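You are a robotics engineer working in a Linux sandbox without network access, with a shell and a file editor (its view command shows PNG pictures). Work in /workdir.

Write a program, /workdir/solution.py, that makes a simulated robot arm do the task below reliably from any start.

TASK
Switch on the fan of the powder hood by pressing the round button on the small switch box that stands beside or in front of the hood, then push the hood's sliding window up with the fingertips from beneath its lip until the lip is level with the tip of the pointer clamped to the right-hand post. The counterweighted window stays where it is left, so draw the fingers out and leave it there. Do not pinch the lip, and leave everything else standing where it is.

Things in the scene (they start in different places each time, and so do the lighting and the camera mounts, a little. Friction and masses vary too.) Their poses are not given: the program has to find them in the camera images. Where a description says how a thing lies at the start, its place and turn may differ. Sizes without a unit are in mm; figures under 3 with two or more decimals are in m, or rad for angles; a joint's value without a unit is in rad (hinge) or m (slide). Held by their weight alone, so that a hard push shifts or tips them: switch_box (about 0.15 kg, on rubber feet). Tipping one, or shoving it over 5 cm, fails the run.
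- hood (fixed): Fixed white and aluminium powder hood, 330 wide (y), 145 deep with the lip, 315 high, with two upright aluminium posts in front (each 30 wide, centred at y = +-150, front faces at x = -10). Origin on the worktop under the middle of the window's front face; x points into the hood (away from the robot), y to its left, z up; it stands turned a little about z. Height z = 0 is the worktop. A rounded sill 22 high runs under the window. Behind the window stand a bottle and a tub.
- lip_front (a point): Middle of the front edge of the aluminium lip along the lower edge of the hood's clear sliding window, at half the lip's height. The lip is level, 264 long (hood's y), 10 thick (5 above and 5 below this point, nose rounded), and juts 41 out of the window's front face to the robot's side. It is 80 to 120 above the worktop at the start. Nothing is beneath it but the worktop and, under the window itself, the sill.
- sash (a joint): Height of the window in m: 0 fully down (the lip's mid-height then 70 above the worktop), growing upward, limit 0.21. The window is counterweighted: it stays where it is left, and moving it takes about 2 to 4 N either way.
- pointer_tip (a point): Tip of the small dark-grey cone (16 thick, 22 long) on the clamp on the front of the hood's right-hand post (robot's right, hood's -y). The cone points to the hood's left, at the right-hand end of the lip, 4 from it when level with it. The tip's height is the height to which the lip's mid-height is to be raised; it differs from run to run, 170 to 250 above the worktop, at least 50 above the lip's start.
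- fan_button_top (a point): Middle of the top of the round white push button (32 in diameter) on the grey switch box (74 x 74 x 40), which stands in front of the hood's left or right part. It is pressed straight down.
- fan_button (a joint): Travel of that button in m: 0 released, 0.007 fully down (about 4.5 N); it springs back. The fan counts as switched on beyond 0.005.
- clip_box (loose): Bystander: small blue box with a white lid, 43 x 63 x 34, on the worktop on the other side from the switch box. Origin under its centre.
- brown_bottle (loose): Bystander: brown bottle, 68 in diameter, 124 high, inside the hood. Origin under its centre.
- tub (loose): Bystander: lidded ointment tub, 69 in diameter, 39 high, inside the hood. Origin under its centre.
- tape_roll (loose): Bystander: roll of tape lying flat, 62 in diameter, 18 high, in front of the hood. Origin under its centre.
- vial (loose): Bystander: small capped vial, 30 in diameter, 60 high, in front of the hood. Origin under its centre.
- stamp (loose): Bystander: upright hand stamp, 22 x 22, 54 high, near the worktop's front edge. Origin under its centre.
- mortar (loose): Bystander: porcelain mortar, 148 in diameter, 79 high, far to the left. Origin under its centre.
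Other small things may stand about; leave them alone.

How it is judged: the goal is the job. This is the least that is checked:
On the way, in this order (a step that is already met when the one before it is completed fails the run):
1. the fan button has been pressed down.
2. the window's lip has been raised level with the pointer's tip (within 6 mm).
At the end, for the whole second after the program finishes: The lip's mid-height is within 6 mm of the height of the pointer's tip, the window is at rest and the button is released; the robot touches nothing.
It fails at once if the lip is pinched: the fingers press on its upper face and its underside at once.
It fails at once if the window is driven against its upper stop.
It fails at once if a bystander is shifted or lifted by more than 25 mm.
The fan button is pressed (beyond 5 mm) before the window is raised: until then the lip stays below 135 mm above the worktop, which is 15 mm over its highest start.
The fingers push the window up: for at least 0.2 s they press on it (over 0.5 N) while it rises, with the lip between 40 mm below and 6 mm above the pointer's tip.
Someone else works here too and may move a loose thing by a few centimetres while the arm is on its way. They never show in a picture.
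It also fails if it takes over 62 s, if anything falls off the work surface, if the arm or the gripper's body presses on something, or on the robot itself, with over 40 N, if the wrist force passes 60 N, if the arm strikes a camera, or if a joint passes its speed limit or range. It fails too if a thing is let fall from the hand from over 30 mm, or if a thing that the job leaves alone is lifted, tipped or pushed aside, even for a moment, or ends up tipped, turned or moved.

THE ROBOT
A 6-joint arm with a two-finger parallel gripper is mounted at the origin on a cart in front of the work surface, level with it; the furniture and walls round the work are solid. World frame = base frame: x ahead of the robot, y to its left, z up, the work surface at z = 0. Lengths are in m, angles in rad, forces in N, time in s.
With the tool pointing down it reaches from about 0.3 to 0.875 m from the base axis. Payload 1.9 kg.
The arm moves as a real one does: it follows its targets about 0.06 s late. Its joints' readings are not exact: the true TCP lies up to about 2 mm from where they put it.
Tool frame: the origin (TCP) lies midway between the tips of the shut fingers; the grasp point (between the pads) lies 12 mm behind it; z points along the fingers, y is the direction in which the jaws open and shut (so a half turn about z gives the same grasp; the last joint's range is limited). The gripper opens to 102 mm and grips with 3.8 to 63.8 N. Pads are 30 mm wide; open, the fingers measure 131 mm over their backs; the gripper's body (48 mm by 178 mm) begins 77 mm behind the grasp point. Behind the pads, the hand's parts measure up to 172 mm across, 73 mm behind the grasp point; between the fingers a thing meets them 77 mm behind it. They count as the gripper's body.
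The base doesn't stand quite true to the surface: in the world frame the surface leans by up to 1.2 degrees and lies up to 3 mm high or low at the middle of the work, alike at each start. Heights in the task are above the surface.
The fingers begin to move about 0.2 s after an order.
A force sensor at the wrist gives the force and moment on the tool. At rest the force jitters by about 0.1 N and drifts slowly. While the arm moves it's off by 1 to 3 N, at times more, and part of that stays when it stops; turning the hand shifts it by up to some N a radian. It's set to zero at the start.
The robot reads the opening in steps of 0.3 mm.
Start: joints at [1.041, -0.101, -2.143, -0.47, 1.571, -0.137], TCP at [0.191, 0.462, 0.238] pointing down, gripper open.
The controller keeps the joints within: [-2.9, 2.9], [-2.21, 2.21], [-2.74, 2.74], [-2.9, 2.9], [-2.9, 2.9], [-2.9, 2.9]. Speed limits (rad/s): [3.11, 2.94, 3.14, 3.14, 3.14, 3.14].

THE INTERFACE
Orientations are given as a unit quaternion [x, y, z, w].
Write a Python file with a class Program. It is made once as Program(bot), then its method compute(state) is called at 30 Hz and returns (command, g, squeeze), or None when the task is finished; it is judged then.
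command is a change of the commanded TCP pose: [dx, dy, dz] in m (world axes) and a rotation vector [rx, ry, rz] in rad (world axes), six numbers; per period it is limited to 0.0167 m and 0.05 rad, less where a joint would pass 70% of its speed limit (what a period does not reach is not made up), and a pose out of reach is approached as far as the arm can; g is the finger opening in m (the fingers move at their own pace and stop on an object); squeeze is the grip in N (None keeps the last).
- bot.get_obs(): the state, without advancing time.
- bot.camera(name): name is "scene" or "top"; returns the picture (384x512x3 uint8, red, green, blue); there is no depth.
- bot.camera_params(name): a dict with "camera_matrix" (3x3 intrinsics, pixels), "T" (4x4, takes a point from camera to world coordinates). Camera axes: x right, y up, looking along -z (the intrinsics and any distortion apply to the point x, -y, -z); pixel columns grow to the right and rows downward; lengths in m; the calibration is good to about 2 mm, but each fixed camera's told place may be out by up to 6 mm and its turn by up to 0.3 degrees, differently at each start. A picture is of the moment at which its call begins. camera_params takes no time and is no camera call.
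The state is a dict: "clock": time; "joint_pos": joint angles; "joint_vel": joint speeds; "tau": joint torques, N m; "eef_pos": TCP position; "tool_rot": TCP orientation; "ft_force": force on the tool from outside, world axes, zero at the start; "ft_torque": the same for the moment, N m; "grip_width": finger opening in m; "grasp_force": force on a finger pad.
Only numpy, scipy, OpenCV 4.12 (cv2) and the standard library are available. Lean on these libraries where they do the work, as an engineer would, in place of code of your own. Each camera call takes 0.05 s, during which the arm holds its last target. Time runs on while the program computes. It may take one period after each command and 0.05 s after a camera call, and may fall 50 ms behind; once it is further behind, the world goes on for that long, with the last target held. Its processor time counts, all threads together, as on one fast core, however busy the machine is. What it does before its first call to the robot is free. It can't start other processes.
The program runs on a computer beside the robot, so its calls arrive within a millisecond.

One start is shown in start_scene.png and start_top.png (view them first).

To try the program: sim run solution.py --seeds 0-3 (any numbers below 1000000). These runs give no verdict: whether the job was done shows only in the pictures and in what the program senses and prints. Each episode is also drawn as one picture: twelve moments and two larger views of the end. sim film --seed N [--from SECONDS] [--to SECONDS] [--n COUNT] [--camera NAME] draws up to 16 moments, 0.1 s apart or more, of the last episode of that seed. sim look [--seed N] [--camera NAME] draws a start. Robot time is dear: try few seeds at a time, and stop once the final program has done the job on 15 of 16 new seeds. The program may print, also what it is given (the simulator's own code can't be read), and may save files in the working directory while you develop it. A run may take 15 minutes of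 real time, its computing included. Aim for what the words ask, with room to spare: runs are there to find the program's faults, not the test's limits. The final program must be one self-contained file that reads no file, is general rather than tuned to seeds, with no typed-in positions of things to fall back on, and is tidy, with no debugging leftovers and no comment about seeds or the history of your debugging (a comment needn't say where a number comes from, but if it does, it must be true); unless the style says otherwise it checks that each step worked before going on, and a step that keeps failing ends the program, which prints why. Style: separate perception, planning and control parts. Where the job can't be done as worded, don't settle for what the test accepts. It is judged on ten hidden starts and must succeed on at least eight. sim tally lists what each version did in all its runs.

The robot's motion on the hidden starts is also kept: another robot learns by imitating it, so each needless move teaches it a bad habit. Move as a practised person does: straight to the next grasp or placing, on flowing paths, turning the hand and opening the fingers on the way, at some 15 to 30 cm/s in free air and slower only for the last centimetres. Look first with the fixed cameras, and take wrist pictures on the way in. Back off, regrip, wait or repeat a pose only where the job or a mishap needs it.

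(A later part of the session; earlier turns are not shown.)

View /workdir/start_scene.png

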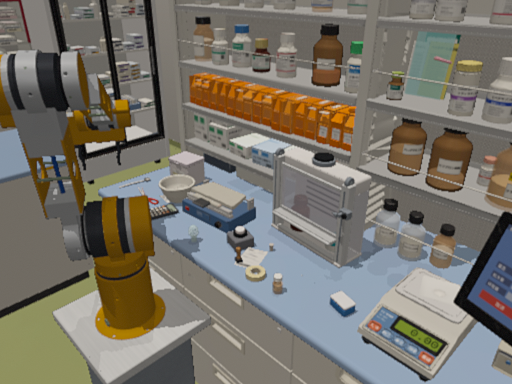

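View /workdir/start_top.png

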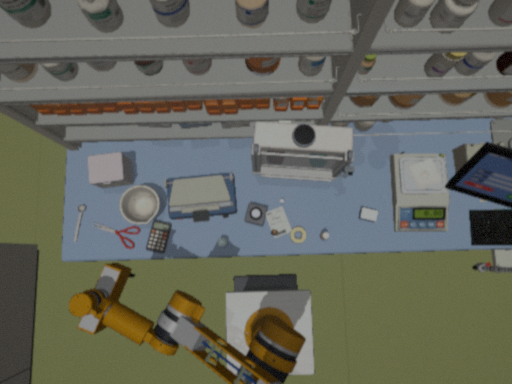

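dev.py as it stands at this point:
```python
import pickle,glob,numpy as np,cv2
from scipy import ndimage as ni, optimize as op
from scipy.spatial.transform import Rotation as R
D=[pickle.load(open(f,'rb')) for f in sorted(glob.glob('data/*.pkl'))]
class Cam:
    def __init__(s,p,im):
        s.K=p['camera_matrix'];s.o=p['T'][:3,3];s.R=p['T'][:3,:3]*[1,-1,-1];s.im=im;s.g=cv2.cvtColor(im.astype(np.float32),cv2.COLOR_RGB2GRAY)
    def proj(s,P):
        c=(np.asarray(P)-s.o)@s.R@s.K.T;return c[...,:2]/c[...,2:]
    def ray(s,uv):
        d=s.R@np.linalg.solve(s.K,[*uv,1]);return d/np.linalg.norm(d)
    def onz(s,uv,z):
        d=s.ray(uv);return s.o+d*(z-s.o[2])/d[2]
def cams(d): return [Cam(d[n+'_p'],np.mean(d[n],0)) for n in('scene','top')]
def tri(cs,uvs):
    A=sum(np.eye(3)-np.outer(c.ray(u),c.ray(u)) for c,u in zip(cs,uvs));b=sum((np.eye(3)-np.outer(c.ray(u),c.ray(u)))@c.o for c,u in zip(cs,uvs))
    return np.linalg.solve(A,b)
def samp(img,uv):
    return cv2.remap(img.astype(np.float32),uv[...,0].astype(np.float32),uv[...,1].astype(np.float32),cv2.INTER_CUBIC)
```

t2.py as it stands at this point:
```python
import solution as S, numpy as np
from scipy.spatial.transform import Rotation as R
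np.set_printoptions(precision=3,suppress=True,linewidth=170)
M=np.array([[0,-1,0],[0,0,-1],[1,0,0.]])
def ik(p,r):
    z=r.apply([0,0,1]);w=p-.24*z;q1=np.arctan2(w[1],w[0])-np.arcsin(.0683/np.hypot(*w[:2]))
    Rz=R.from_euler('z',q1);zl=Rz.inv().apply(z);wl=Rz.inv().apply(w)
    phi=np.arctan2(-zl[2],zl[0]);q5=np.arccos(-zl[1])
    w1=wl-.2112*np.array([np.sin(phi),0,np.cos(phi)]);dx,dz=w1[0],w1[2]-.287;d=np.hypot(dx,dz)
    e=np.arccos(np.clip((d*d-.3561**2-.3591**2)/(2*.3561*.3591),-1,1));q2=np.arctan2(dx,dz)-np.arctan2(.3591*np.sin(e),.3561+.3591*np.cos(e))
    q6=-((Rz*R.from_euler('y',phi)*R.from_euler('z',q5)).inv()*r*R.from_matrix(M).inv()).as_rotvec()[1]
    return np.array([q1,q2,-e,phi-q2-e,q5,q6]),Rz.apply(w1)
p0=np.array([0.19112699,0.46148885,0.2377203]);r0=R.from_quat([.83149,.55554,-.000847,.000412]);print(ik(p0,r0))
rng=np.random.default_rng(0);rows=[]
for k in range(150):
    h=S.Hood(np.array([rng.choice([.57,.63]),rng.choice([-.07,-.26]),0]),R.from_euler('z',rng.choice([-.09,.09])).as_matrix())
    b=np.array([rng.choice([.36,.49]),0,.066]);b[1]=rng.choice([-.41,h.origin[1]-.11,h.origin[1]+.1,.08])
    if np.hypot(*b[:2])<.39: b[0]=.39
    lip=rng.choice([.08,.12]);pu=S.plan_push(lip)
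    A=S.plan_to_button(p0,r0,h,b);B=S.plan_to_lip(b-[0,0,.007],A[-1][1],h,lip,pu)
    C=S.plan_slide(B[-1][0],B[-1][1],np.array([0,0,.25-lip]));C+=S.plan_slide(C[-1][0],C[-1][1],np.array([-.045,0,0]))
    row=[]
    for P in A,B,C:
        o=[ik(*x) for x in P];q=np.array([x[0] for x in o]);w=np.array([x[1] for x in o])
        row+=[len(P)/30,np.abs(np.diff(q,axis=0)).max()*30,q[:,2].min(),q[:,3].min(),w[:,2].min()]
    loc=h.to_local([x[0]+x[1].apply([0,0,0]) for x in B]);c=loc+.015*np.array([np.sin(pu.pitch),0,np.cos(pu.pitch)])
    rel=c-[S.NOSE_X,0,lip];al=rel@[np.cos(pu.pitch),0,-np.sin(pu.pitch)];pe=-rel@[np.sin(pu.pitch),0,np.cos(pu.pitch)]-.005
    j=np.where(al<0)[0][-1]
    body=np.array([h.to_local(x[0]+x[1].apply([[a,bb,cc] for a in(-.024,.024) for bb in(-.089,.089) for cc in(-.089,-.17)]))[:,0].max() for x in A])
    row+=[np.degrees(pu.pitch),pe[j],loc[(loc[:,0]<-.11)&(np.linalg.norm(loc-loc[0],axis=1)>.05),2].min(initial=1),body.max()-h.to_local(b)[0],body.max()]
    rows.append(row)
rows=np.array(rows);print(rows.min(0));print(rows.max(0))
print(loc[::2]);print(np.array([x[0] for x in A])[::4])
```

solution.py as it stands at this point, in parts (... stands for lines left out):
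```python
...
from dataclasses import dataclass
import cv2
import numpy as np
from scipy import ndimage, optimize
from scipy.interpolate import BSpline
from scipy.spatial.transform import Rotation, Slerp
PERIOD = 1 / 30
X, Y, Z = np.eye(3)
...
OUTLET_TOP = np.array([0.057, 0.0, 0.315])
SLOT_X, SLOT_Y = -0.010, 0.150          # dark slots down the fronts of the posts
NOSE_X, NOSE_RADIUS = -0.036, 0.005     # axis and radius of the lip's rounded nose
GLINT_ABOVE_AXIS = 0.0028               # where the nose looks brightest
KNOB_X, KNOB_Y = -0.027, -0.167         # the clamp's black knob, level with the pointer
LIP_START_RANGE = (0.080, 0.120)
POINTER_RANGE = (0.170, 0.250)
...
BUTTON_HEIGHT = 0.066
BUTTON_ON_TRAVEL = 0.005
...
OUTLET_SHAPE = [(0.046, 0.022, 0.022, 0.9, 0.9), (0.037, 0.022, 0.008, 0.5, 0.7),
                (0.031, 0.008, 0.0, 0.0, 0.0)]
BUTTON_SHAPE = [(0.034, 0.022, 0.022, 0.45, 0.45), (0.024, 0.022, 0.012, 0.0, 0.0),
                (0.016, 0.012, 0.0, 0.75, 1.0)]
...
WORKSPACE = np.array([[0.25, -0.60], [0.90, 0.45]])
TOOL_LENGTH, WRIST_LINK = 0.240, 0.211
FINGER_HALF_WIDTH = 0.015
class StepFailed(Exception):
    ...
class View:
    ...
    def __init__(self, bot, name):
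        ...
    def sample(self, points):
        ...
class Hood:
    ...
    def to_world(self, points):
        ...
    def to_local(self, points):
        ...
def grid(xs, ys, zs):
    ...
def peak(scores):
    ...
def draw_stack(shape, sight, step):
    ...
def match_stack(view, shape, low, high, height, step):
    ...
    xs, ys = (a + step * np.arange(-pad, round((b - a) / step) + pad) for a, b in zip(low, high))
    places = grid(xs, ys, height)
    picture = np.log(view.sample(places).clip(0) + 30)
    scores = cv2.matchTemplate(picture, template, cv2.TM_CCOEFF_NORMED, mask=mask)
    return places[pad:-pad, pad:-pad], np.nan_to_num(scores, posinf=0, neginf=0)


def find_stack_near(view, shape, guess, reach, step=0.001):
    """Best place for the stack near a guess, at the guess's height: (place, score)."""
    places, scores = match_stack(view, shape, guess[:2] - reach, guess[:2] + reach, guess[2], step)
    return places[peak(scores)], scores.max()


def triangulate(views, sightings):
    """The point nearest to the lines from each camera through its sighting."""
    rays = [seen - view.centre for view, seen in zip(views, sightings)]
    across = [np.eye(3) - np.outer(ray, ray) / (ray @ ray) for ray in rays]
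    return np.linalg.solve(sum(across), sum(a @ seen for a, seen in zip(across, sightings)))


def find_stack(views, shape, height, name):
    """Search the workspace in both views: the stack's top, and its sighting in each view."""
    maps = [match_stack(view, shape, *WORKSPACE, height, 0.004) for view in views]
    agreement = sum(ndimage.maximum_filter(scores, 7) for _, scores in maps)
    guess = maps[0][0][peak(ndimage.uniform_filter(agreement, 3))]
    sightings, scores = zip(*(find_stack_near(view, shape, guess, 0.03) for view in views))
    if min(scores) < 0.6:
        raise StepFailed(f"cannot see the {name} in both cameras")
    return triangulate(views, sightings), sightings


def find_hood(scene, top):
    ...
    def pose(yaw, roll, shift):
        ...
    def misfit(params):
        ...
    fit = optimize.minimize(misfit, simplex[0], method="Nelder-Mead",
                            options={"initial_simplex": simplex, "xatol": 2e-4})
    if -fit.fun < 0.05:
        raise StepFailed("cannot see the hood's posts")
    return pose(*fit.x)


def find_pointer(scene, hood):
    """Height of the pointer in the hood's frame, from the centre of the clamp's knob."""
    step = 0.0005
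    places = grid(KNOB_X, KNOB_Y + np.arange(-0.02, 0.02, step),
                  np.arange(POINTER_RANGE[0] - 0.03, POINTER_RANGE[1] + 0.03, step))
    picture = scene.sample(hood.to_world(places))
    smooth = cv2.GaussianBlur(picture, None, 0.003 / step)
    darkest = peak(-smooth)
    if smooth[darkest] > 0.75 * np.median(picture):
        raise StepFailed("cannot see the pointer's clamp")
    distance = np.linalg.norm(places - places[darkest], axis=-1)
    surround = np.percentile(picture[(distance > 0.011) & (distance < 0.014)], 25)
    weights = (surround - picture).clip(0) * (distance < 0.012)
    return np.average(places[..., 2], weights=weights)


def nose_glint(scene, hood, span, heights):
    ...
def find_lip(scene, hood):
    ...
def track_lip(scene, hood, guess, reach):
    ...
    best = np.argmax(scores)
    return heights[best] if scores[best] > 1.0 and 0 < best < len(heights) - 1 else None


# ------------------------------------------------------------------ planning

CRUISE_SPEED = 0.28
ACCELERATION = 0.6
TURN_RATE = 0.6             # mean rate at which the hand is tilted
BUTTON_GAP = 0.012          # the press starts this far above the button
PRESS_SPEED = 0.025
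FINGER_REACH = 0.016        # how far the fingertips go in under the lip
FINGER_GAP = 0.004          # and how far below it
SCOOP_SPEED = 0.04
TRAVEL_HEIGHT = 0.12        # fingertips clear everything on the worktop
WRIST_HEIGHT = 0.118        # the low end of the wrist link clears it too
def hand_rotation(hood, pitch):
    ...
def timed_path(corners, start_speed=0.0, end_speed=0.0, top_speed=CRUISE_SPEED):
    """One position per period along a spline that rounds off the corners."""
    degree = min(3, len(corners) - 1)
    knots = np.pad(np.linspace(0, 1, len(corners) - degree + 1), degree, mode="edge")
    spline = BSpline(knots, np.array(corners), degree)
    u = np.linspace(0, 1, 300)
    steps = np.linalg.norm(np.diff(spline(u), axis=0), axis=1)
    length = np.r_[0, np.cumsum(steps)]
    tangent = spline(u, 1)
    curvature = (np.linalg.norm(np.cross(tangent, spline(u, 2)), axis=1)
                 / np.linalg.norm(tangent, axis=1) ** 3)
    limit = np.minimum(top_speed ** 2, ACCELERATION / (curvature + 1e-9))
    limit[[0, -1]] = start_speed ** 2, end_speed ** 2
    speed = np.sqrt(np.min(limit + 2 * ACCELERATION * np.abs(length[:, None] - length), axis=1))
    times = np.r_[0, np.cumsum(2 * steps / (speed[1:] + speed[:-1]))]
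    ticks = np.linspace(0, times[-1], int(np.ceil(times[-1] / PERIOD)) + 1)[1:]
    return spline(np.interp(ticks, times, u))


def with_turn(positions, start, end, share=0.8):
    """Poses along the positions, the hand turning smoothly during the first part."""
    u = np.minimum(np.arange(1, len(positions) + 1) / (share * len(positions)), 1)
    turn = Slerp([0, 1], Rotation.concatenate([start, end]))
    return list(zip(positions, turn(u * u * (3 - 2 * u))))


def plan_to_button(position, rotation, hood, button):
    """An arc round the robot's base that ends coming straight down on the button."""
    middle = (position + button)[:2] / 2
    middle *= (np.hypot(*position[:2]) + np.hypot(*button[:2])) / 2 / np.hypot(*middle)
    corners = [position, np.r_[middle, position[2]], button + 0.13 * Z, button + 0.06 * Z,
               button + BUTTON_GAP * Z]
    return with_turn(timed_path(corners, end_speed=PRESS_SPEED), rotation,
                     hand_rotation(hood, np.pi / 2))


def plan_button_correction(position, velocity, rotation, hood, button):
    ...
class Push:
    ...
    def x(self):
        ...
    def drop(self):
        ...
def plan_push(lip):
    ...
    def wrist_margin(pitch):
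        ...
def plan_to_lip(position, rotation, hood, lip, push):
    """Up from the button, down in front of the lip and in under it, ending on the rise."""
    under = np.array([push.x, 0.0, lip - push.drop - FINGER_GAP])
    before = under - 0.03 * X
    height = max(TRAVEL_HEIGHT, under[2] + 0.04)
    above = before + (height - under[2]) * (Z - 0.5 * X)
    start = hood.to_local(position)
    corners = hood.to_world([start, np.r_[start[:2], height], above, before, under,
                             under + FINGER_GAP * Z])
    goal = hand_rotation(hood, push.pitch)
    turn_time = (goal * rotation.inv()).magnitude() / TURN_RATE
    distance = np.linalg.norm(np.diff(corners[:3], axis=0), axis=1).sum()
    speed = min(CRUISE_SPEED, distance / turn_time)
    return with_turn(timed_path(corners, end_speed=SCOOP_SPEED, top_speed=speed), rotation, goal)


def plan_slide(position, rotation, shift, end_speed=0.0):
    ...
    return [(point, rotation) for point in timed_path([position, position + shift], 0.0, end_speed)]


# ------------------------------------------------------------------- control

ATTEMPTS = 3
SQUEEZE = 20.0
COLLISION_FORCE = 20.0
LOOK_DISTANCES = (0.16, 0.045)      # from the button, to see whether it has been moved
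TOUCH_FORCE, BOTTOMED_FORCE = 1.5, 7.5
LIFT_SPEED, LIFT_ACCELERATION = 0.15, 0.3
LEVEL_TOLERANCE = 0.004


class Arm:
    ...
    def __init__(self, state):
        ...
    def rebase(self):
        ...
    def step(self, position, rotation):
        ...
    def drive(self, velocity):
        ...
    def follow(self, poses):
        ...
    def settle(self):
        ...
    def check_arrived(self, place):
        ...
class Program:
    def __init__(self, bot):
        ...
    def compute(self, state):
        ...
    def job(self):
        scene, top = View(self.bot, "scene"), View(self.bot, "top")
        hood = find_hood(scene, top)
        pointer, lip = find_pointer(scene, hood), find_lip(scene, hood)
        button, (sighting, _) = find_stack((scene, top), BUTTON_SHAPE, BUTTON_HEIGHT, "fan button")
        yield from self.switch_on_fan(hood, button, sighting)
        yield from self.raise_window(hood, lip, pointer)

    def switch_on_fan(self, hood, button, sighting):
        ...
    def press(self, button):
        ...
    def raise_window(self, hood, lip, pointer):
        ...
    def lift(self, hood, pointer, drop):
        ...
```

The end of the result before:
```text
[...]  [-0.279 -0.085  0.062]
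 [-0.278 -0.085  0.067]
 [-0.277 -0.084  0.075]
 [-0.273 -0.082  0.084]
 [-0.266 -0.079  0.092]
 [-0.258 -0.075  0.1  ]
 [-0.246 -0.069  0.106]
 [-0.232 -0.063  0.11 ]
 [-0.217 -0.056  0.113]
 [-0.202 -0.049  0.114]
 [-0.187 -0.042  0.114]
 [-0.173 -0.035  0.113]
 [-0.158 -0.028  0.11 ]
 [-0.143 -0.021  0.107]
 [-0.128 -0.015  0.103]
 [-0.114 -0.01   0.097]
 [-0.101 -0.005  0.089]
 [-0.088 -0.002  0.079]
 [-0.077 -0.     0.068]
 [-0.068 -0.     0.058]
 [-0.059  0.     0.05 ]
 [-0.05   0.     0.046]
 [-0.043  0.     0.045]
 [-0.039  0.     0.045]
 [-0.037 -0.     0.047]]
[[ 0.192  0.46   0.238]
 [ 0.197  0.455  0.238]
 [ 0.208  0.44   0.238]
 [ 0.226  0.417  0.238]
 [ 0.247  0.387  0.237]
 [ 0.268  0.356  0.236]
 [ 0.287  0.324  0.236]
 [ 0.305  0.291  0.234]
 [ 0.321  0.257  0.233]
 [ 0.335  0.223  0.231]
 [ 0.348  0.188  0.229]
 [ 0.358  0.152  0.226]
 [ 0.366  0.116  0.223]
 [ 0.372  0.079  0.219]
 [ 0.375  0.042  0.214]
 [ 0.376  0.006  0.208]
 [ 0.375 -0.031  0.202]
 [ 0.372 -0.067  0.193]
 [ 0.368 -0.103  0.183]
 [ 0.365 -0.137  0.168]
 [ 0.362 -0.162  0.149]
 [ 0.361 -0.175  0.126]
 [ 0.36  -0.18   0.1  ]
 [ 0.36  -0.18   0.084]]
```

```bash
cd /workdir; python3 - <<'E'
s=open('solution.py').read()
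s=s.replace('''def with_turn(positions, start, end, share=0.8):
    """Poses along the positions, the hand turning smoothly during the first part."""
    u = np.minimum(np.arange(1, len(positions) + 1) / (share * len(positions)), 1)
''','''def with_turn(positions, start, end, during=(0.0, 0.7)):
    """Poses along the positions, the hand turning smoothly during a part of the move."""
    u = np.interp(np.arange(1, len(positions) + 1) / len(positions), during, (0, 1))
''')
s=s.replace("    return with_turn(timed_path(corners, end_speed=SCOOP_SPEED, top_speed=speed), rotation, goal)","    positions = timed_path(corners, end_speed=SCOOP_SPEED, top_speed=speed)\n    return with_turn(positions, rotation, goal, during=(0.1, 0.95))")
s=s.replace("""    middle *= (np.hypot(*position[:2]) + np.hypot(*button[:2])) / 2 / np.hypot(*middle)
""","""    middle *= max(1.0, ARC_RADIUS / np.hypot(*middle))
""").replace("BUTTON_GAP = 0.012 ","ARC_RADIUS = 0.45           # keeps the elbow from folding up as the hand passes the base\nBUTTON_GAP = 0.012 ")
open('solution.py','w').write(s)
s=open('t2.py').read()
a=s.index("    body=np");b=s.index("    rows.append")
s=s[:a]+'''    pts=np.array([[a,bb,cc] for a in(-.024,.024) for bb in np.linspace(-.089,.089,9) for cc in(-.089,-.13,-.17)]+[[a,bb,cc] for a in(-.015,.015) for bb in(-.015,.015) for cc in(0,-.04)])
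    def clr(P,boxes):
        L=h.to_local(np.concatenate([x[0]+x[1].apply(pts) for x in P]));return min(np.linalg.norm(np.maximum(np.maximum(np.array(lo)-L,L-hi),0),axis=1).min() for lo,hi in boxes)
    bx=[([-.012,-.165,0],[.104,.165,.315]),([-.046,-.18,.155],[0,-.136,.265])];lb=[([-.041,-.132,lip-.005],[0,.132,lip+.005])]
    row+=[np.degrees(pu.pitch),pe[j],loc[(loc[:,0]<-.11)&(np.linalg.norm(loc-loc[0],axis=1)>.05),2].min(initial=1),clr(A,bx+lb),clr(B,bx),clr(B[:-12],lb)]
    if row[7]<-2.72 or row[-3]<.02: print(h.origin,b,lip,np.array(row)[[6,7,-3]])
'''+s[b:]
s=s[:s.index("print(loc[::2])")]
open('t2.py','w').write(s)
E
python3 t2.py
```

```text
(array([ 1.041, -0.101, -2.143, -0.47 ,  1.571, -0.137]), array([0.085, 0.28 , 0.478]))
[ 0.57 -0.07  0.  ] [ 0.49  -0.18   0.066] 0.12 [ 2.284 -2.582  0.   ]
[ 0.57 -0.07  0.  ] [ 0.49  -0.41   0.066] 0.08 [ 1.78  -2.58   0.004]
[ 0.57 -0.07  0.  ] [ 0.49  -0.18   0.066] 0.12 [ 2.195 -2.582  0.02 ]
[ 0.57 -0.07  0.  ] [ 0.49  -0.41   0.066] 0.12 [ 1.948 -2.567  0.004]
[ 0.57 -0.07  0.  ] [ 0.49  -0.18   0.066] 0.12 [ 2.195 -2.582  0.02 ]
[ 0.57 -0.26  0.  ] [ 0.49  -0.37   0.066] 0.12 [ 1.88  -2.408  0.   ]
[ 0.57 -0.26  0.  ] [ 0.49  -0.37   0.066] 0.08 [ 1.581 -2.364  0.02 ]
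[ 0.57 -0.07  0.  ] [0.49  0.03  0.066] 0.12 [ 1.997 -2.597  0.015]
[ 0.57 -0.07  0.  ] [ 0.49  -0.18   0.066] 0.08 [ 2.228 -2.584  0.   ]
[ 0.57 -0.26  0.  ] [ 0.49  -0.41   0.066] 0.08 [ 1.762 -2.401  0.   ]
[ 0.57 -0.26  0.  ] [ 0.49  -0.41   0.066] 0.12 [ 1.87  -2.405  0.   ]
[ 0.57 -0.26  0.  ] [ 0.49  -0.37   0.066] 0.12 [ 1.88  -2.408  0.   ]
[ 0.57 -0.07  0.  ] [0.49  0.08  0.066] 0.08 [ 1.851 -2.594  0.014]
[ 0.57 -0.26  0.  ] [ 0.49  -0.16   0.066] 0.12 [ 1.267 -2.421  0.015]
[ 0.57 -0.07  0.  ] [ 0.49  -0.41   0.066] 0.08 [ 1.78  -2.58   0.004]
[ 0.57 -0.07  0.  ] [0.49  0.08  0.066] 0.12 [ 1.924 -2.6    0.014]
[ 0.57 -0.26  0.  ] [ 0.49  -0.41   0.066] 0.08 [ 1.762 -2.401  0.   ]
[ 0.57 -0.07  0.  ] [0.49  0.08  0.066] 0.12 [ 1.924 -2.6    0.014]
[ 0.57 -0.07  0.  ] [ 0.49  -0.41   0.066] 0.12 [ 1.948 -2.567  0.004]
[ 2.333  0.703 -2.642 -1.128  0.318  1.6    0.803 -2.694 -2.618  0.121  1.5    0.859 -2.671 -2.569  0.124 46.949  0.018  0.095  0.     0.     0.012]
[ 4.067  1.228 -2.33  -0.856  0.318  2.267  2.284 -2.215 -1.894  0.156  1.667  1.269 -2.272 -1.883  0.158 54.888  0.02   1.     0.23   0.013  0.024]
```

```bash
cd /workdir; sed -i 's/^TURN_RATE = 0.6 /TURN_RATE = 0.5 /' solution.py; mkdir -p logs; cat > wrap.txt <<'E'

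import pickle, os, time
_Base = Program
class _Bot:
    def __init__(s, b): s.b = b; s.pics = []
    def get_obs(s): return s.b.get_obs()
    def camera_params(s, n): return s.b.camera_params(n)
    def camera(s, n):
        st = s.b.get_obs(); im = s.b.camera(n); s.pics.append((n, im, s.b.camera_params(n), st)); return im
_calls = []
def _spy(name, show=True):
    f = globals()[name]
    def g(*a, **k):
        r = f(*a, **k); _calls.append((name, vars(r) if isinstance(r, (Hood, Push)) else r)); return r
    globals()[name] = g
for _n in ('find_hood', 'find_pointer', 'find_lip', 'track_lip', 'find_stack', 'find_stack_near', 'plan_push'): _spy(_n)
class Program(_Base):
    def __init__(s, bot):
        s.log = []; super().__init__(_Bot(bot))
    def compute(s, st):
        r = super().compute(st)
        s.log.append((st, s.arm.position.copy(), r))
        if r is None:
            f = 'logs/%d.pkl' % int(time.time() * 1000)
            pickle.dump((s.log, s.bot.pics, _calls), open(f, 'wb')); print(f)
        return r
E
cat > go.sh <<'E'
cat solution.py wrap.txt $2 > devrun.py; sim run devrun.py --seeds $1
E
cat > show.py <<'E'
import pickle,sys,glob,numpy as np
np.set_printoptions(precision=4,suppress=True,linewidth=170)
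log,pics,calls=pickle.load(open(sys.argv[1],'rb'))
for c in calls: print(c)
print([(p[3]['clock'],p[3]['eef_pos']) for p in pics])
for st,p,r in log[int(sys.argv[2]) if len(sys.argv)>2 else 0:]: print('%.2f'%st['clock'],(1000*st['eef_pos']).round(1),(1000*(p-st['eef_pos'])).round(1),st['ft_force'].round(1))
E
sh go.sh 0; python3 show.py $(ls logs/* | tail -1) 55
```

```text
seed 0: ran (9.61 s, 0.11 s of it while the program computed)
  peaks (forces smoothed over 0.04 s; joint_speed as a share of its limit): {'wrist_N': 16.37, 'joint_speed': 0.43}
  printed:
    Fan on; the lip stands +2.0 mm from the pointer.
    logs/1799215238536.pkl
seed 0 drawn, picture: /workdir/pics/film_18_0.png
1 run
('find_stack_near', (array([ 0.679, -0.17 ,  0.315]), np.float32(0.93154216)))
('find_stack_near', (array([ 0.677, -0.17 ,  0.315]), np.float32(0.9461345)))
('find_stack', (array([ 0.6773, -0.1704,  0.3154]), (array([ 0.679, -0.17 ,  0.315]), array([ 0.677, -0.17 ,  0.315]))))
('find_hood', {'origin': array([ 0.6206, -0.1645,  0.0004]), 'axes': array([[ 0.996 ,  0.0892,  0.0008],
       [-0.0892,  0.996 ,  0.0088],
       [ 0.    , -0.0088,  1.    ]])})
('find_pointer', np.float64(0.21417900563670306))
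('track_lip', np.float64(0.08975000000000002))
('find_lip', np.float64(0.08975000000000002))
('find_stack_near', (array([ 0.451, -0.001,  0.066]), np.float32(0.8949473)))
('find_stack_near', (array([ 0.453, -0.001,  0.066]), np.float32(0.91114724)))
('find_stack', (array([ 0.4525, -0.0006,  0.0653]), (array([ 0.451, -0.001,  0.066]), array([ 0.453, -0.001,  0.066]))))
('find_stack_near', (array([ 0.451, -0.001,  0.066]), np.float32(0.8482474)))
('find_stack_near', (array([ 0.451, -0.001,  0.066]), np.float32(0.8096196)))
('plan_push', {'pitch': 0.9232386028881786})
('track_lip', np.float64(0.17769607866373127))
('track_lip', np.float64(0.19537786012351566))
('track_lip', np.float64(0.20799348131250273))
('track_lip', np.float64(0.21617900563670306))
[(0.0, array([0.1911, 0.4615, 0.2377])), (0.05, array([0.1911, 0.4615, 0.2377])), (2.075, array([0.4207, 0.0953, 0.2015])), (2.6917, array([ 0.453 , -0.    ,  0.1193])), (6.7417, array([ 0.5833, -0.1591,  0.1434])), (6.9917, array([ 0.5832, -0.1589,  0.1608])), (7.2417, array([ 0.5832, -0.1588,  0.1738])), (8.2583, array([ 0.5391, -0.1554,  0.1814]))]
2.04 [417.7 103.7 204. ] [  7.7 -22.2  -9.2] [ 2.8 -0.6 -0.2]
2.08 [420.7  95.3 201.5] [  7.4 -22.1  -9.8] [ 1.1 -1.2 -0.3]
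2.16 [425.3  78.5 194.9] [  5.6 -13.5  -6.5] [ 0.  -1.9 -1.9]
2.19 [426.6  74.9 193.4] [  6.9 -18.   -8.7] [-0.6  0.4 -0.7]
2.23 [429.2  70.  192.2] [  7.  -21.  -11.6] [-0.4  0.1  1.3]
2.26 [432.2  63.5 190.3] [  6.5 -22.2 -14.1] [1.8 0.8 2.5]
2.29 [435.1  55.8 187.3] [  6.  -21.7 -15.9] [2.3 0.2 1.7]
2.33 [437.8  47.8 183.3] [  5.3 -20.  -16.9] [1.4 0.7 1.8]
2.36 [440.3  39.8 178.7] [  4.6 -17.5 -17.3] [ 0.5 -1.1  0.1]
2.39 [442.5  32.3 173.5] [  4.  -14.7 -17.3] [ 0.6 -2.9 -0.4]
2.42 [444.4  25.6 167.9] [  3.5 -12.1 -17.2] [ 1.4 -1.7 -1.1]
2.46 [446.   19.8 162.2] [  3.   -9.8 -17.1] [ 0.8 -1.8 -0.7]
2.49 [447.3  15.  156.6] [  2.6  -7.8 -17.4] [-0.2 -1.7 -0.7]
2.52 [448.6  11.  150.9] [  2.2  -6.3 -18.2] [-0.4 -2.3 -0.1]
2.56 [449.7   7.7 145.2] [  1.7  -4.9 -19.5] [ 0.9 -1.7  0.9]
2.59 [450.7   5.1 139.4] [  1.1  -3.7 -21.2] [-0.  -2.   0.6]
2.62 [451.8   2.9 133.3] [  0.4  -2.4 -22. ] [ 1.6 -2.1  0.5]
2.66 [452.6   1.2 126.6] [ -0.3  -1.2 -21.7] [ 1.6 -1.5  0.5]
2.69 [453.   -0.  119.3] [ -0.6  -0.3 -20.2] [ 0.7 -1.5  0.1]
2.77 [449.6  -0.6 101.6] [ 2.8  0.2 -7.5] [ 1.2 -0.3 -5.5]
2.81 [449.5  -0.6  98.5] [ 3.   0.1 -8.9] [ 0.4 -1.  -1.8]
2.84 [451.2  -0.8  96.8] [  1.3   0.3 -11. ] [ 1.  -1.4  1.1]
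2.88 [452.7  -1.1  94.3] [ -0.2   0.5 -11.6] [ 1.8 -1.9  1.2]
2.91 [453.1  -1.1  90.7] [ -0.6   0.6 -10.5] [ 2.  -1.7  0.3]
2.94 [452.8  -1.1  86.5] [-0.3  0.5 -8.1] [ 2.3 -0.3 -0.4]
2.98 [452.1  -1.   82.5] [ 0.4  0.4 -5.3] [ 1.5 -1.4 -0.4]
3.01 [451.5  -0.9  79.3] [ 1.   0.3 -2.9] [-0.4 -2.5 -0.7]
3.04 [451.1  -0.8  77. ] [ 1.4  0.3 -1.4] [ 0.8 -1.1 -0.3]
3.08 [451.1  -0.8  75.8] [ 1.4  0.3 -1. ] [ 1.2 -0.5 -0.5]
3.11 [451.5  -0.9  75.4] [ 1.   0.3 -1.4] [ 1.5 -0.5 -0.6]
3.14 [452.1  -1.   75.5] [ 0.4  0.4 -2.4] [ 1.2 -1.1 -0.1]
3.17 [452.8  -1.1  75.7] [-0.3  0.5 -3.4] [ 1.  -1.4 -0.4]
3.21 [453.3  -1.1  75.6] [-0.8  0.6 -4.2] [ 1.  -1.6  0.2]
3.24 [453.6  -1.1  75.3] [-1.1  0.5 -4.7] [ 1.4 -1.4  0.5]
3.27 [453.7  -1.   74.6] [-1.2  0.4 -4.8] [ 1.3 -1.2  0.6]
3.31 [453.6  -0.9  73.6] [-1.2  0.3 -4.7] [ 1.6 -1.7  0. ]
3.34 [453.5  -0.7  72.6] [-1.   0.2 -4.4] [ 1.2 -1.7 -0.2]
3.38 [453.3  -0.6  71.4] [-0.8  0.1 -4.1] [ 0.6 -1.7 -0.3]
3.41 [453.1  -0.5  70.3] [-0.6 -0.  -3.8] [ 0.4 -1.4  0.3]
3.44 [453.   -0.4  69.2] [-0.5 -0.1 -3.6] [ 0.8 -1.2  0.4]
3.48 [452.9  -0.4  68.2] [-0.4 -0.2 -3.4] [ 0.9 -0.9 -0.3]
3.51 [452.8  -0.3  67.2] [-0.3 -0.2 -3.2] [ 1.2 -0.8 -0.5]
3.54 [452.8  -0.3  66.3] [-0.3 -0.3 -3.1] [ 1.2 -1.1 -0.8]
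3.58 [452.8  -0.2  65.3] [-0.3 -0.3 -3.1] [ 1.1 -1.3 -0.1]
3.61 [452.7  -0.2  64.5] [-0.3 -0.3 -3. ] [ 0.8 -0.8 -0.9]
3.64 [452.8  -0.2  63.6] [-0.3 -0.4 -3. ] [ 0.5 -1.3 -0.8]
3.67 [452.8  -0.2  62.8] [-0.3 -0.4 -3. ] [-0.3 -1.5  1.4]
3.71 [452.8  -0.2  62. ] [-0.3 -0.3 -3.1] [-0.3 -1.9  1.7]
3.74 [452.8  -0.2  61.2] [-0.3 -0.4 -3.1] [-0.5 -1.9  1.9]
3.77 [452.8  -0.2  60.4] [-0.4 -0.3 -2.6] [-0.6 -2.1  2.7]
3.81 [452.8  -0.2  59.5] [-0.4 -0.3 -2.1] [-0.4 -2.2  2.5]
3.84 [452.8  -0.2  58.8] [-0.3 -0.3 -1.7] [ 0.7 -2.3  3.2]
3.88 [452.8  -0.2  58.3] [-0.3 -0.3 -1.5] [ 1.  -2.4  3.4]
3.91 [452.8  -0.2  57.9] [-0.3 -0.3 -1.4] [ 0.4 -2.5  3.3]
3.94 [452.8  -0.2  57.6] [-0.3 -0.3 -1.5] [-0.9 -2.2  3.3]
3.98 [452.9  -0.2  57.4] [-0.4 -0.3 -1.7] [-1.3 -2.5  3.8]
4.01 [452.9  -0.2  57.2] [-0.4 -0.3 -1.8] [-1.4 -2.1  3.9]
4.04 [452.9  -0.2  57. ] [-0.4 -0.3 -1.9] [-1.3 -2.   4.3]
4.08 [452.9  -0.2  56.7] [-0.4 -0.3 -1.9] [-1.2 -2.   4.5]
4.11 [452.9  -0.2  56.4] [-0.4 -0.3 -2. ] [-1.2 -2.   4.4]
4.14 [452.9  -0.3  56.1] [-0.5 -0.3 -0.9] [-3.5 -2.5  8.9]
4.17 [453.2  -0.3  56. ] [-0.7 -0.3  0. ] [-6.4 -1.3 15.6]
4.21 [453.2  -0.3  56. ] [-0.7 -0.3  1.5] [-6.9 -1.  16.3]
4.24 [453.1  -0.3  56.1] [-0.5 -0.4  3.5] [-1.4 -1.6  7.6]
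4.28 [452.8  -0.2  56.7] [-0.1 -0.7  6. ] [ 4.  -1.8  4.3]
4.31 [452.4  -0.1  57.6] [ 0.5 -1.3  8.6] [ 3.5 -1.4  2.7]
4.34 [451.8   0.   59.1] [ 1.4 -2.2 11.1] [ 2.4 -1.7  1.4]
4.38 [451.5   0.1  61.6] [ 2.4 -3.5 13.3] [1.3 0.  0.6]
4.41 [451.4  -0.1  65. ] [ 3.4 -5.4 15. ] [-0.1  0.4 -0.7]
4.44 [451.6  -0.7  69.2] [ 4.3 -7.2 15.6] [ 0.8 -0.8 -1.1]
4.47 [452.5  -1.9  74.3] [ 4.8 -9.  14.9] [ 1.4  0.7 -1.9]
4.51 [453.9  -3.7  80.1] [  5.  -10.7  13.3] [ 1.5 -0.2 -1.1]
4.54 [455.9  -6.3  85.9] [  4.9 -12.2  11.3] [ 2.1  1.  -0.8]
4.58 [458.   -9.4  91.6] [  4.8 -13.5   9. ] [ 1.1 -0.1 -0.3]
4.61 [460.1 -13.1  96.4] [  5.  -14.5   7.1] [ 1.6 -0.   0.8]
4.64 [462.3 -17.4 100.6] [  5.  -15.1   5.4] [ 2.5 -0.2  0.2]
4.67 [464.9 -22.3 104.4] [  4.7 -15.3   3.6] [ 1.1 -2.9  0.6]
4.71 [467.5 -27.5 107.5] [  4.6 -15.3   2.2] [ 0.5 -2.3  1.2]
4.74 [469.9 -32.8 110. ] [  4.7 -15.2   1.1] [ 1.6 -2.3  1.3]
4.78 [472.2 -38.1 112. ] [  4.9 -15.1   0.2] [ 0.1 -2.3  0.9]
4.81 [474.6 -43.4 113.5] [  5.  -15.1  -0.5] [ 0.8 -2.5  0. ]
4.84 [477.  -48.8 114.7] [  5.2 -15.   -1.1] [ 0.9 -1.7  0.3]
4.88 [479.4 -54.2 115.6] [  5.4 -15.   -1.6] [ 1.1 -2.4  0.4]
4.91 [481.8 -59.5 116.2] [  5.6 -15.   -2. ] [ 2.3 -1.6  1. ]
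4.94 [484.3 -64.9 116.6] [  5.8 -15.   -2.5] [ 2.5 -0.9  1.8]
4.97 [486.8 -70.2 116.8] [  5.9 -14.9  -2.9] [ 1.3 -2.1  0.6]
5.01 [489.3 -75.6 116.8] [  6.1 -14.9  -3.2] [ 2.4 -2.1  0.7]
5.04 [491.9 -80.9 116.6] [  6.2 -14.8  -3.6] [ 0.7 -1.9 -0.5]
5.08 [494.5 -86.2 116.2] [  6.4 -14.7  -3.9] [ 1.  -2.1 -1.5]
5.11 [497.1 -91.5 115.6] [  6.5 -14.6  -4.3] [-0.3 -1.4 -0.7]
5.14 [499.5 -96.6 114.7] [  7.  -14.6  -4.3] [-1.9 -2.3 -2.6]
5.17 [ 501.8 -101.7  113.5] [  7.5 -14.6  -4.4] [ 0.3 -4.  -0.9]
5.21 [ 504.4 -106.8  112.2] [  7.9 -14.4  -4.6] [ 1.3 -2.9 -0.4]
5.24 [ 507.  -111.9  110.8] [  8.2 -14.2  -4.9] [ 1.5 -3.1  1.4]
5.28 [ 509.8 -116.9  109.3] [  8.5 -13.9  -5.4] [ 0.9 -2.7  0.3]
5.31 [ 512.7 -121.9  107.7] [  8.7 -13.4  -6. ] [ 1.5 -2.8 -0.6]
5.34 [ 515.7 -126.8  105.7] [  9.  -12.8  -6.7] [ 0.9 -1.2  1.2]
5.38 [ 518.7 -131.5  103.5] [  9.2 -12.   -7.5] [ 0.5 -0.8  1. ]
5.41 [ 521.8 -136.   101.1] [  9.5 -11.1  -8.3] [-0.4  0.2 -1. ]
5.44 [ 525.  -140.4   98.3] [ 9.7 -9.9 -9.2] [ 0.3 -1.3  1.5]
5.47 [ 528.3 -144.3   95.1] [ 10.   -8.5 -10.1] [ 0.4 -1.6  1.5]
5.51 [ 531.6 -148.    91.6] [ 10.3  -6.9 -10.9] [-0.1 -3.   2. ]
5.54 [ 535.  -151.1   87.6] [ 10.6  -5.2 -11.3] [ 0.5 -1.2  2.7]
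5.58 [ 538.4 -153.7   83.3] [ 11.   -3.5 -11.5] [-0.3 -1.7  2.4]
5.61 [ 541.9 -155.7   78.6] [ 11.6  -2.1 -11.1] [ 0.8 -0.9  1.5]
5.64 [ 545.4 -157.1   73.7] [12.2 -1.2 -9.8] [-1.  -1.7  1. ]
5.67 [ 549.  -157.9   68.6] [13.  -0.7 -7.7] [ 1.7 -1.   1.8]
5.71 [ 552.7 -158.6   63.6] [13.8 -0.5 -5. ] [ 1.2 -3.1  1.7]
5.74 [ 556.5 -159.    59. ] [14.3 -0.5 -2. ] [ 1.1 -2.3  1.6]
5.78 [ 560.6 -159.2   55.1] [14.1 -0.7  1. ] [ 0.8 -2.6  0.2]
5.81 [ 564.8 -159.4   52.2] [13.1 -0.8  3.6] [ 1.6 -1.7  0.5]
5.84 [ 569.  -159.6   50.5] [11.6 -0.8  5.5] [ 1.6 -2.  -1. ]
5.88 [ 572.9 -159.8   50. ] [ 9.5 -0.8  6.5] [ 1.6 -2.1  0.8]
5.91 [ 576.4 -159.9   50.6] [ 7.1 -0.8  6.7] [ 1.7 -1.9  0.6]
5.94 [ 579.2 -159.9   51.5] [ 4.6 -0.8  6.7] [ 2.5 -1.   0.8]
5.97 [ 581.3 -160.    53.1] [ 2.6 -0.6  6.8] [ 2.  -1.9  0.8]
6.01 [ 582.7 -160.    55.3] [ 1.2 -0.6  6.6] [ 1.7 -0.4  1.2]
6.04 [ 583.3 -160.1   57.5] [ 0.5 -0.5  6.8] [-9.4  1.5 -1.7]
6.08 [ 583.2 -160.1   59.4] [ 0.7 -0.5  7.5] [-8.3  2.1 -1.9]
6.11 [ 583.1 -160.    61.9] [ 0.8 -0.5  8. ] [-3.1  0.2 -3. ]
6.14 [ 583.2 -160.    64.6] [ 0.7 -0.5  8.6] [-4.9  1.1 -2.2]
6.17 [ 583.2 -160.    67.6] [ 0.7 -0.5  9.3] [-5.6  1.5 -1.3]
6.21 [ 583.2 -160.    70.7] [ 0.7 -0.4 10.2] [-4.9  1.6 -2.3]
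6.24 [ 583.2 -160.    74.1] [ 0.7 -0.5 11.2] [-4.4  1.8 -2.5]
6.28 [ 583.1 -159.9   77.8] [ 0.8 -0.5 12.1] [-4.7  2.1 -3. ]
6.31 [ 583.1 -159.9   81.8] [ 0.8 -0.5 13.1] [-4.5  1.2 -3.2]
6.34 [ 583.1 -159.8   86.1] [ 0.8 -0.5 13.8] [-4.   1.5 -2.5]
6.38 [ 583.1 -159.7   90.8] [ 0.8 -0.5 14. ] [-2.7  1.6 -3.6]
6.41 [ 583.2 -159.7   95.9] [ 0.8 -0.5 14. ] [-4.1  2.2 -3.3]
6.44 [ 583.2 -159.6  101.2] [ 0.7 -0.6 13.6] [-5.5  2.7 -3.8]
6.47 [ 583.2 -159.5  106.5] [ 0.7 -0.6 13.1] [-6.6  2.8 -2.6]
6.51 [ 583.3 -159.5  111.8] [ 0.7 -0.6 12.3] [-8.7  2.2 -3.3]
6.54 [ 583.3 -159.5  117. ] [ 0.7 -0.6 11.6] [-8.1  1.8 -2.6]
6.58 [ 583.3 -159.4  122. ] [ 0.6 -0.6 10.9] [-8.7  2.7 -2.5]
6.61 [ 583.3 -159.3  126.7] [ 0.6 -0.6 10.2] [-8.3  3.1 -2.5]
6.64 [ 583.3 -159.3  131.2] [ 0.6 -0.6  9.6] [-7.4  3.  -2.2]
6.67 [ 583.3 -159.2  135.5] [ 0.6 -0.7  9. ] [-7.4  3.1 -1.9]
6.71 [ 583.3 -159.2  139.6] [ 0.6 -0.7  8.5] [-6.4  3.5 -1.3]
6.74 [ 583.3 -159.1  143.4] [ 0.6 -0.7  7.9] [-7.8  3.1 -2. ]
6.83 [ 583.6 -159.1  152.1] [ 0.3 -0.7  2.3] [-16.3   6.2   0.5]
6.86 [ 583.5 -159.1  153.3] [ 0.5 -0.7  4. ] [-10.9   3.7  -0.9]
6.89 [ 583.2 -159.   154. ] [ 0.7 -0.8  6.1] [-3.6  1.6 -2.6]
6.92 [ 583.1 -158.9  155.5] [ 0.8 -0.8  7.2] [-3.7  2.1 -2.7]
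6.96 [ 583.1 -158.9  157.9] [ 0.8 -0.8  7.1] [-5.2  2.8 -2.6]
6.99 [ 583.2 -158.9  160.8] [ 0.8 -0.8  6.4] [-5.9  3.7 -2.1]
7.08 [ 583.5 -158.9  167.9] [ 0.5 -0.8  1.4] [-13.9   5.6   0.4]
7.11 [ 583.4 -158.9  168.9] [ 0.5 -0.8  2.3] [-10.6   4.4  -1.1]
7.14 [ 583.2 -158.8  169.4] [ 0.7 -0.9  3.4] [-5.6  2.7 -2. ]
7.17 [ 583.2 -158.8  170.4] [ 0.8 -0.9  4. ] [-5.2  2.9 -2.6]
7.21 [ 583.2 -158.8  172. ] [ 0.8 -0.9  3.7] [-6.4  3.7 -2.4]
7.24 [ 583.2 -158.8  173.8] [ 0.7 -0.9  3.1] [-6.9  4.7 -3. ]
7.33 [ 583.4 -158.7  178. ] [ 0.6 -0.9 -0. ] [-10.5   5.1  -1. ]
7.36 [ 583.4 -158.7  178.5] [ 0.6 -0.9  0.3] [-9.2  3.8 -1.5]
7.39 [ 583.3 -158.7  178.7] [ 0.7 -0.9  0.7] [-6.9  3.  -1.9]
7.42 [ 583.2 -158.7  179.1] [ 0.7 -0.9  0.7] [-7.   3.2 -2.5]
7.46 [ 583.2 -158.7  179.8] [ 0.7 -0.9  0.1] [-7.6  4.  -2.2]
7.49 [ 583.3 -158.7  180.5] [ 0.7 -0.9 -0.6] [-8.1  4.1 -1.6]
7.53 [ 583.3 -158.7  181.1] [ 0.7 -0.9 -1.2] [-8.3  4.5 -1.9]
7.56 [ 583.3 -158.7  181.5] [ 0.7 -0.9 -1.6] [-8.5  4.6 -1.8]
7.59 [ 583.3 -158.7  181.5] [ 0.4 -0.9 -1.6] [-8.3  4.4 -1.7]
7.62 [ 583.3 -158.7  181.5] [-0.6 -0.8 -1.6] [-8.2  4.4 -1.7]
7.66 [ 583.2 -158.6  181.5] [-2.1 -0.7 -1.6] [-5.6  3.1 -0.2]
7.69 [ 583.  -158.6  181.4] [-4.  -0.5 -1.5] [ 1.2 -1.   0.4]
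7.72 [ 582.4 -158.5  181.6] [-6.2 -0.4 -1.7] [ 1.3 -0.7  0.3]
7.76 [ 581.1 -158.4  181.8] [-8.3 -0.2 -1.9] [ 1.4 -0.8  1.4]
7.79 [ 578.9 -158.   181.8] [-10.2  -0.2  -1.9] [ 1.8 -0.4  1.2]
7.83 [ 576.  -157.7  181.6] [-11.8  -0.2  -1.7] [ 2.  -0.3  0.3]
7.86 [ 572.2 -157.3  181.4] [-13.2  -0.1  -1.5] [ 2.4 -0.9  2. ]
7.89 [ 567.9 -156.9  181.2] [-13.6  -0.   -1.3] [ 2.2 -0.1  1.5]
7.92 [ 563.1 -156.5  181.1] [-12.8  -0.1  -1.2] [0.7 0.9 2.3]
7.96 [ 558.1 -156.1  181.1] [-11.2  -0.1  -1.2] [ 0.4 -0.5  0.5]
7.99 [ 553.3 -155.9  181.1] [-9.2 -0.2 -1.2] [-1.4 -1.9  0.5]
8.03 [ 549.2 -155.7  181.3] [-7.2 -0.1 -1.4] [ 0.1 -0.8 -0.4]
8.06 [ 545.7 -155.6  181.4] [-5.3 -0.1 -1.5] [ 0.2 -0.4  0.2]
8.09 [ 543.1 -155.5  181.6] [-3.6 -0.1 -1.7] [-0.1 -0.6  1.3]
8.12 [ 541.1 -155.5  181.7] [-2.  -0.1 -1.8] [-0.3 -0.9  1.3]
8.16 [ 539.9 -155.5  181.7] [-0.7 -0.1 -1.8] [-0.3 -1.2  0.9]
8.19 [ 539.2 -155.4  181.6] [-0.1 -0.1 -1.7] [ 0.3 -0.7  1. ]
8.22 [ 539.1 -155.5  181.5] [ 0.  -0.1 -1.6] [ 0.8 -1.2  1.1]
8.26 [ 539.1 -155.4  181.4] [ 0.1 -0.2 -1.5] [ 1.2 -1.3  0.9]
```

View /workdir/pics/film_18_0.png

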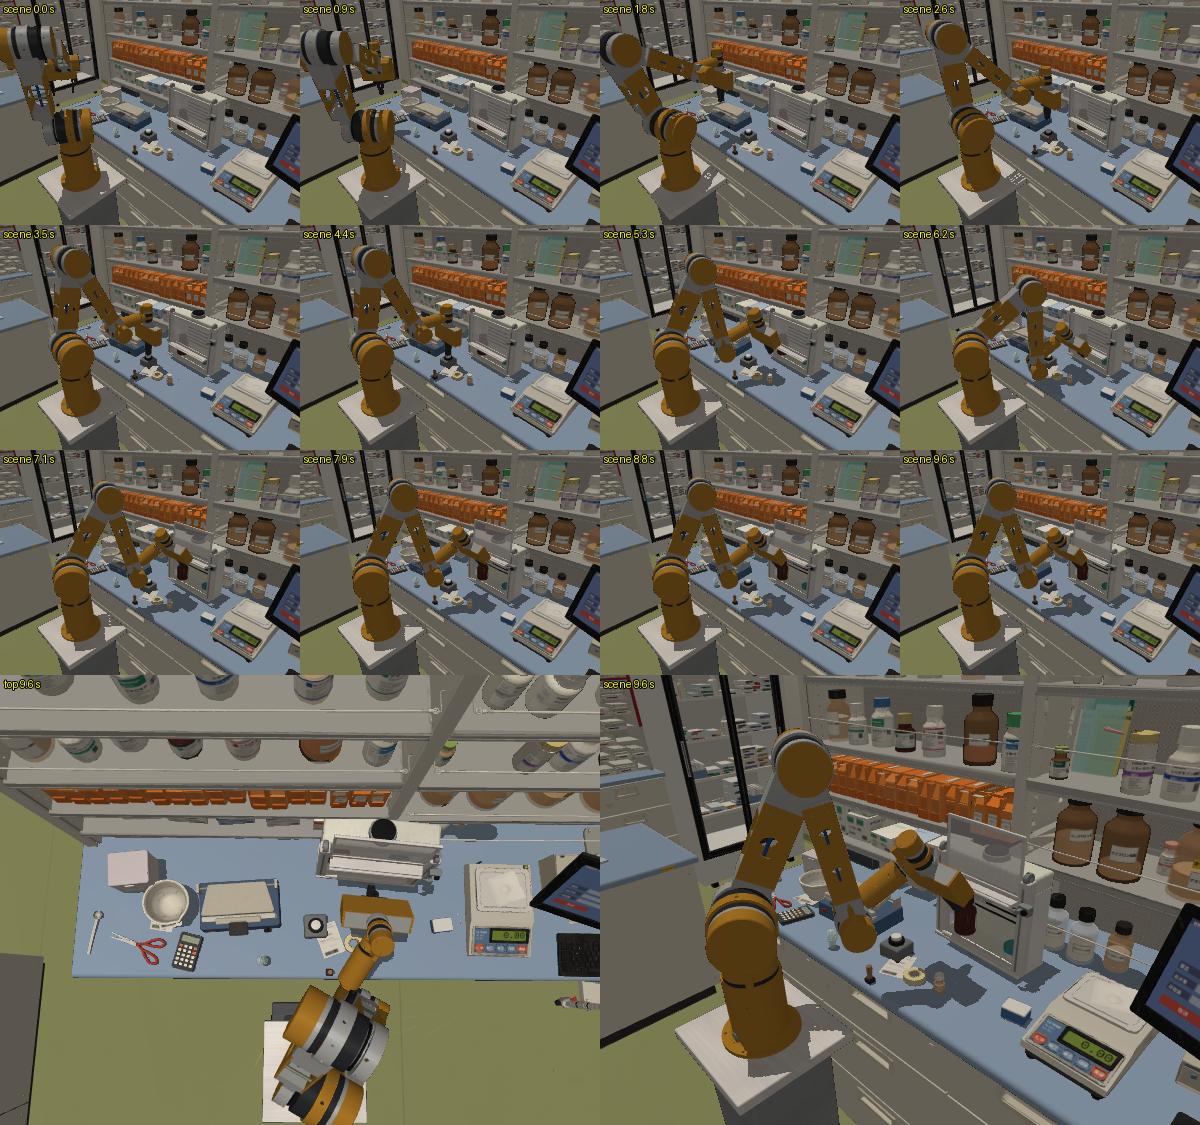

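```bash
cd /workdir; cat > v.py <<'E'
import pickle,sys,numpy as np,cv2,solution as S
from dev import Cam,samp
rows=[]
for f in sys.argv[1:]:
    log,pics,calls=pickle.load(open(f,'rb'))
    h=S.Hood(**[c[1] for c in calls if c[0]=='find_hood'][0]);p=[c[1] for c in calls if c[0]=='find_pointer'][0]
    Y,Z=np.meshgrid(np.arange(.15,-.2,-.00075),p+np.arange(.04,-.08,-.00075));ims=[]
    for n,im,cp,st in pics[-4:]:
        c=Cam(cp,im);a=samp(im,c.proj(h.to_world(np.stack([Y*0-.036,Y,Z],-1))))*1.3;a[53,::8]=[255,0,0];ims.append(a)
    rows.append(np.hstack(ims))
cv2.imwrite('/tmp/a.png',np.vstack(rows)[...,::-1].clip(0,255).astype('u1'))
E
python3 v.py logs/*; sim film --seed 0 --from 5.9 --to 6.2 --n 4
```

View /tmp/a.png

View /workdir/pics/part_2_0.png

```text
picture: /workdir/pics/part_2_0.png
```

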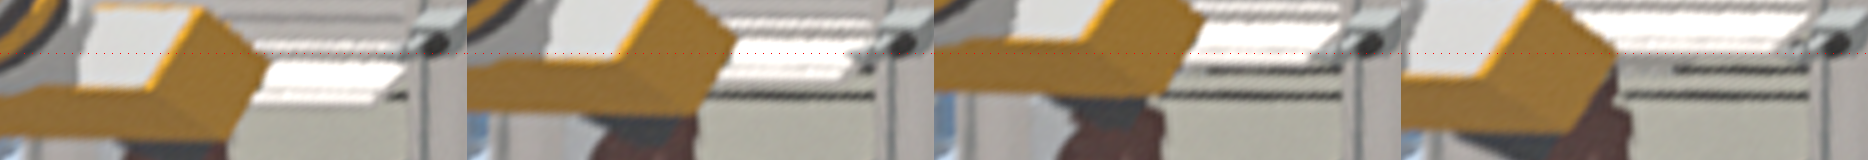

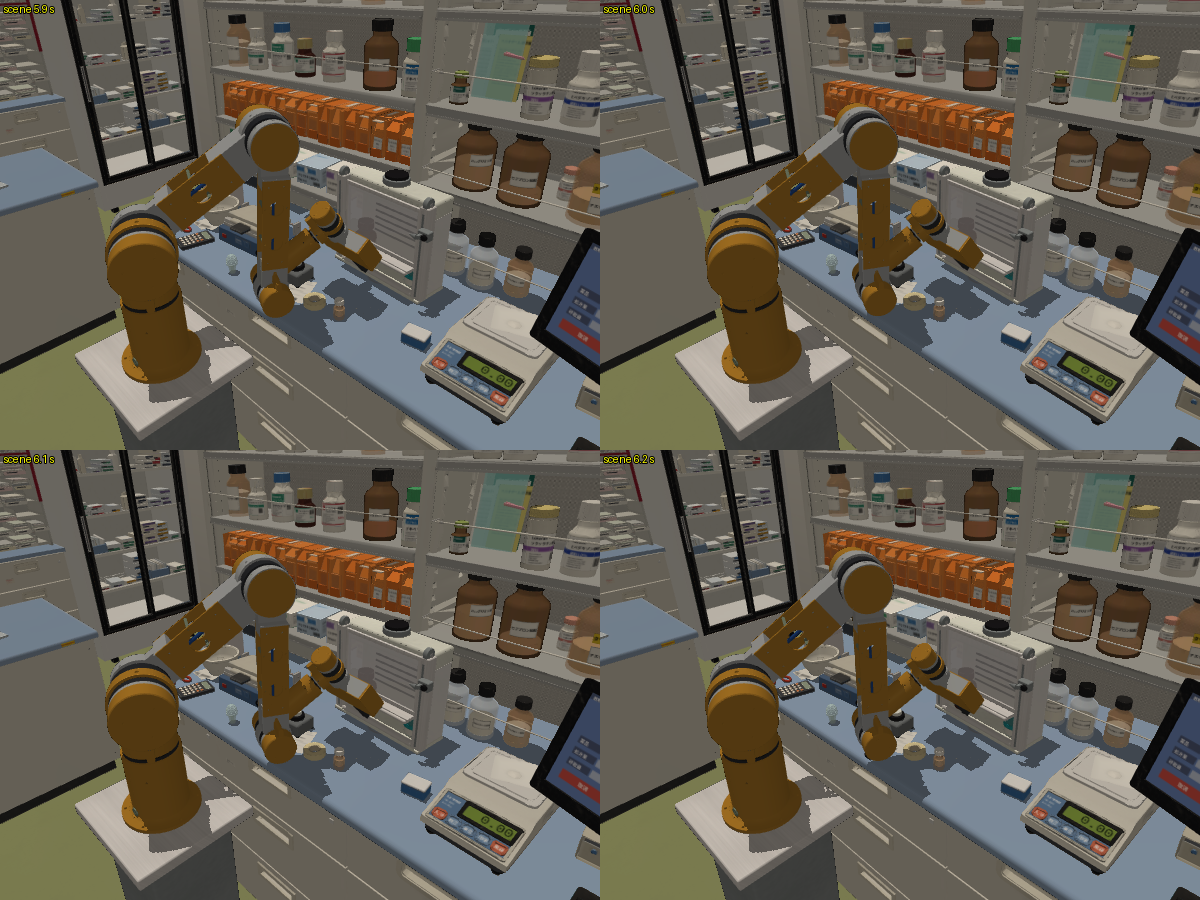

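```bash
cd /workdir; python3 - <<'E'
s=open('solution.py').read()
s=s.replace('''    ticks = np.linspace(0, times[-1], int(np.ceil(times[-1] / PERIOD)) + 1)[1:]
    return spline(np.interp(ticks, times, u))
''','''    ticks = np.linspace(0, times[-1], int(np.ceil(times[-1] / PERIOD)) + 1)
    strides = np.diff(np.interp(ticks, times, length))
    strides = np.pad(strides, 3, constant_values=(start_speed * PERIOD, end_speed * PERIOD))
    covered = np.cumsum(ndimage.gaussian_filter1d(strides, 2.5, mode="nearest"))
    return spline(np.interp(covered / covered[-1], length / length[-1], u))
''').replace("ACCELERATION = 0.6","ACCELERATION = 0.5").replace("LOOK_DISTANCES = (0.16, 0.045) ","LOOK_DISTANCES = (0.04,) ").replace("COLLISION_FORCE = 20.0","COLLISION_FORCE = 30.0")
open('solution.py','w').write(s)
E
cat > cal.txt <<'E'
def _lift(self, hood, pointer, drop):
    arm, up = self.arm, hood.axes[:, 2]; k=0
    while (rest := pointer - drop - 0.0015 - hood.to_local(arm.position)[2]) > 1e-4:
        k+=1
        if k%5==0: View(self.bot,'scene')
        yield from arm.drive(min(.04,rest/PERIOD) * up)
    for _ in range(4): yield from arm.settle()
    View(self.bot,'scene')
    yield from arm.follow(plan_slide(arm.position, arm.rotation, -0.03 * hood.axes[:, 0]))
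    View(self.bot,'scene')
    pts=hood.to_world([[-.075,0,pointer+.03],[-.075,-.15,pointer+.05],[-.047,-.152,pointer+.04],[-.047,-.152,pointer+.02]])
    yield from arm.follow(with_turn(timed_path([arm.position,*pts],top_speed=.15),arm.rotation,hand_rotation(hood,np.pi/2)))
    for name in 'cone','lip':
        for _ in range(4): yield from arm.settle()
        f0=[];out=[]
        for i in range(130):
            yield from arm.drive(-.006*up)
            f0.append(arm.state['ft_force'][2]); out.append(hood.to_local(arm.state['eef_pos'])[2])
            if i>10 and f0[-1]-np.median(f0[:10])>(3 if name=='cone' else 1.5): break
        print(name,i,(1000*(np.array(out[-5:])-pointer)).round(2),(np.array(f0[-5:])-np.median(f0[:10])).round(1))
        yield from arm.follow(plan_slide(arm.position, arm.rotation, .014*up))
        if name=='cone': yield from arm.follow(plan_slide(arm.position, arm.rotation, .045*hood.axes[:,1]-.005*up))
    raise StepFailed('calibration done')
_Base.lift=_lift
E
sh go.sh 1,8,11 cal.txt
```

```text
seed 1: ran (22.82 s, 0.13 s of it while the program computed)
  peaks (forces smoothed over 0.04 s; joint_speed as a share of its limit): {'wrist_N': 19.83, 'joint_speed': 0.68}
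  printed:
    cone 56 [10.49 10.38 10.29 10.23 10.15] [0.4 1.1 1.9 2.9 4.1]
    lip 58 [7.68 7.51 7.27 7.08 6.96] [ 0.2  0.1  0.1 -0.1  2.3]
    Stopped: calibration done.
    logs/1799215384796.pkl
seed 8: ran (9.37 s, 0.16 s of it while the program computed)
  peaks (forces smoothed over 0.04 s; joint_speed as a share of its limit): {'wrist_N': 34.13, 'joint_speed': 0.48}
  printed:
    Stopped: the hand has run into something.
    logs/1799215356345.pkl
seed 11: ran (21.39 s, 0.14 s of it while the program computed)
  peaks (forces smoothed over 0.04 s; joint_speed as a share of its limit): {'wrist_N': 20.4, 'joint_speed': 0.63}
  printed:
    cone 24 [16.93 16.76 16.64 16.53 16.46] [0.1 0.3 1.2 2.5 4. ]
    lip 125 [ 0.69  0.48  0.29  0.08 -0.05] [-0.1 -0.2 -0.1  0.1  2.6]
    Stopped: calibration done.
    logs/1799215390430.pkl
seed 1 drawn, picture: /workdir/pics/film_21_1.png
seed 8 drawn, picture: /workdir/pics/film_21_8.png
seed 11 drawn, picture: /workdir/pics/film_21_11.png
3 run
```

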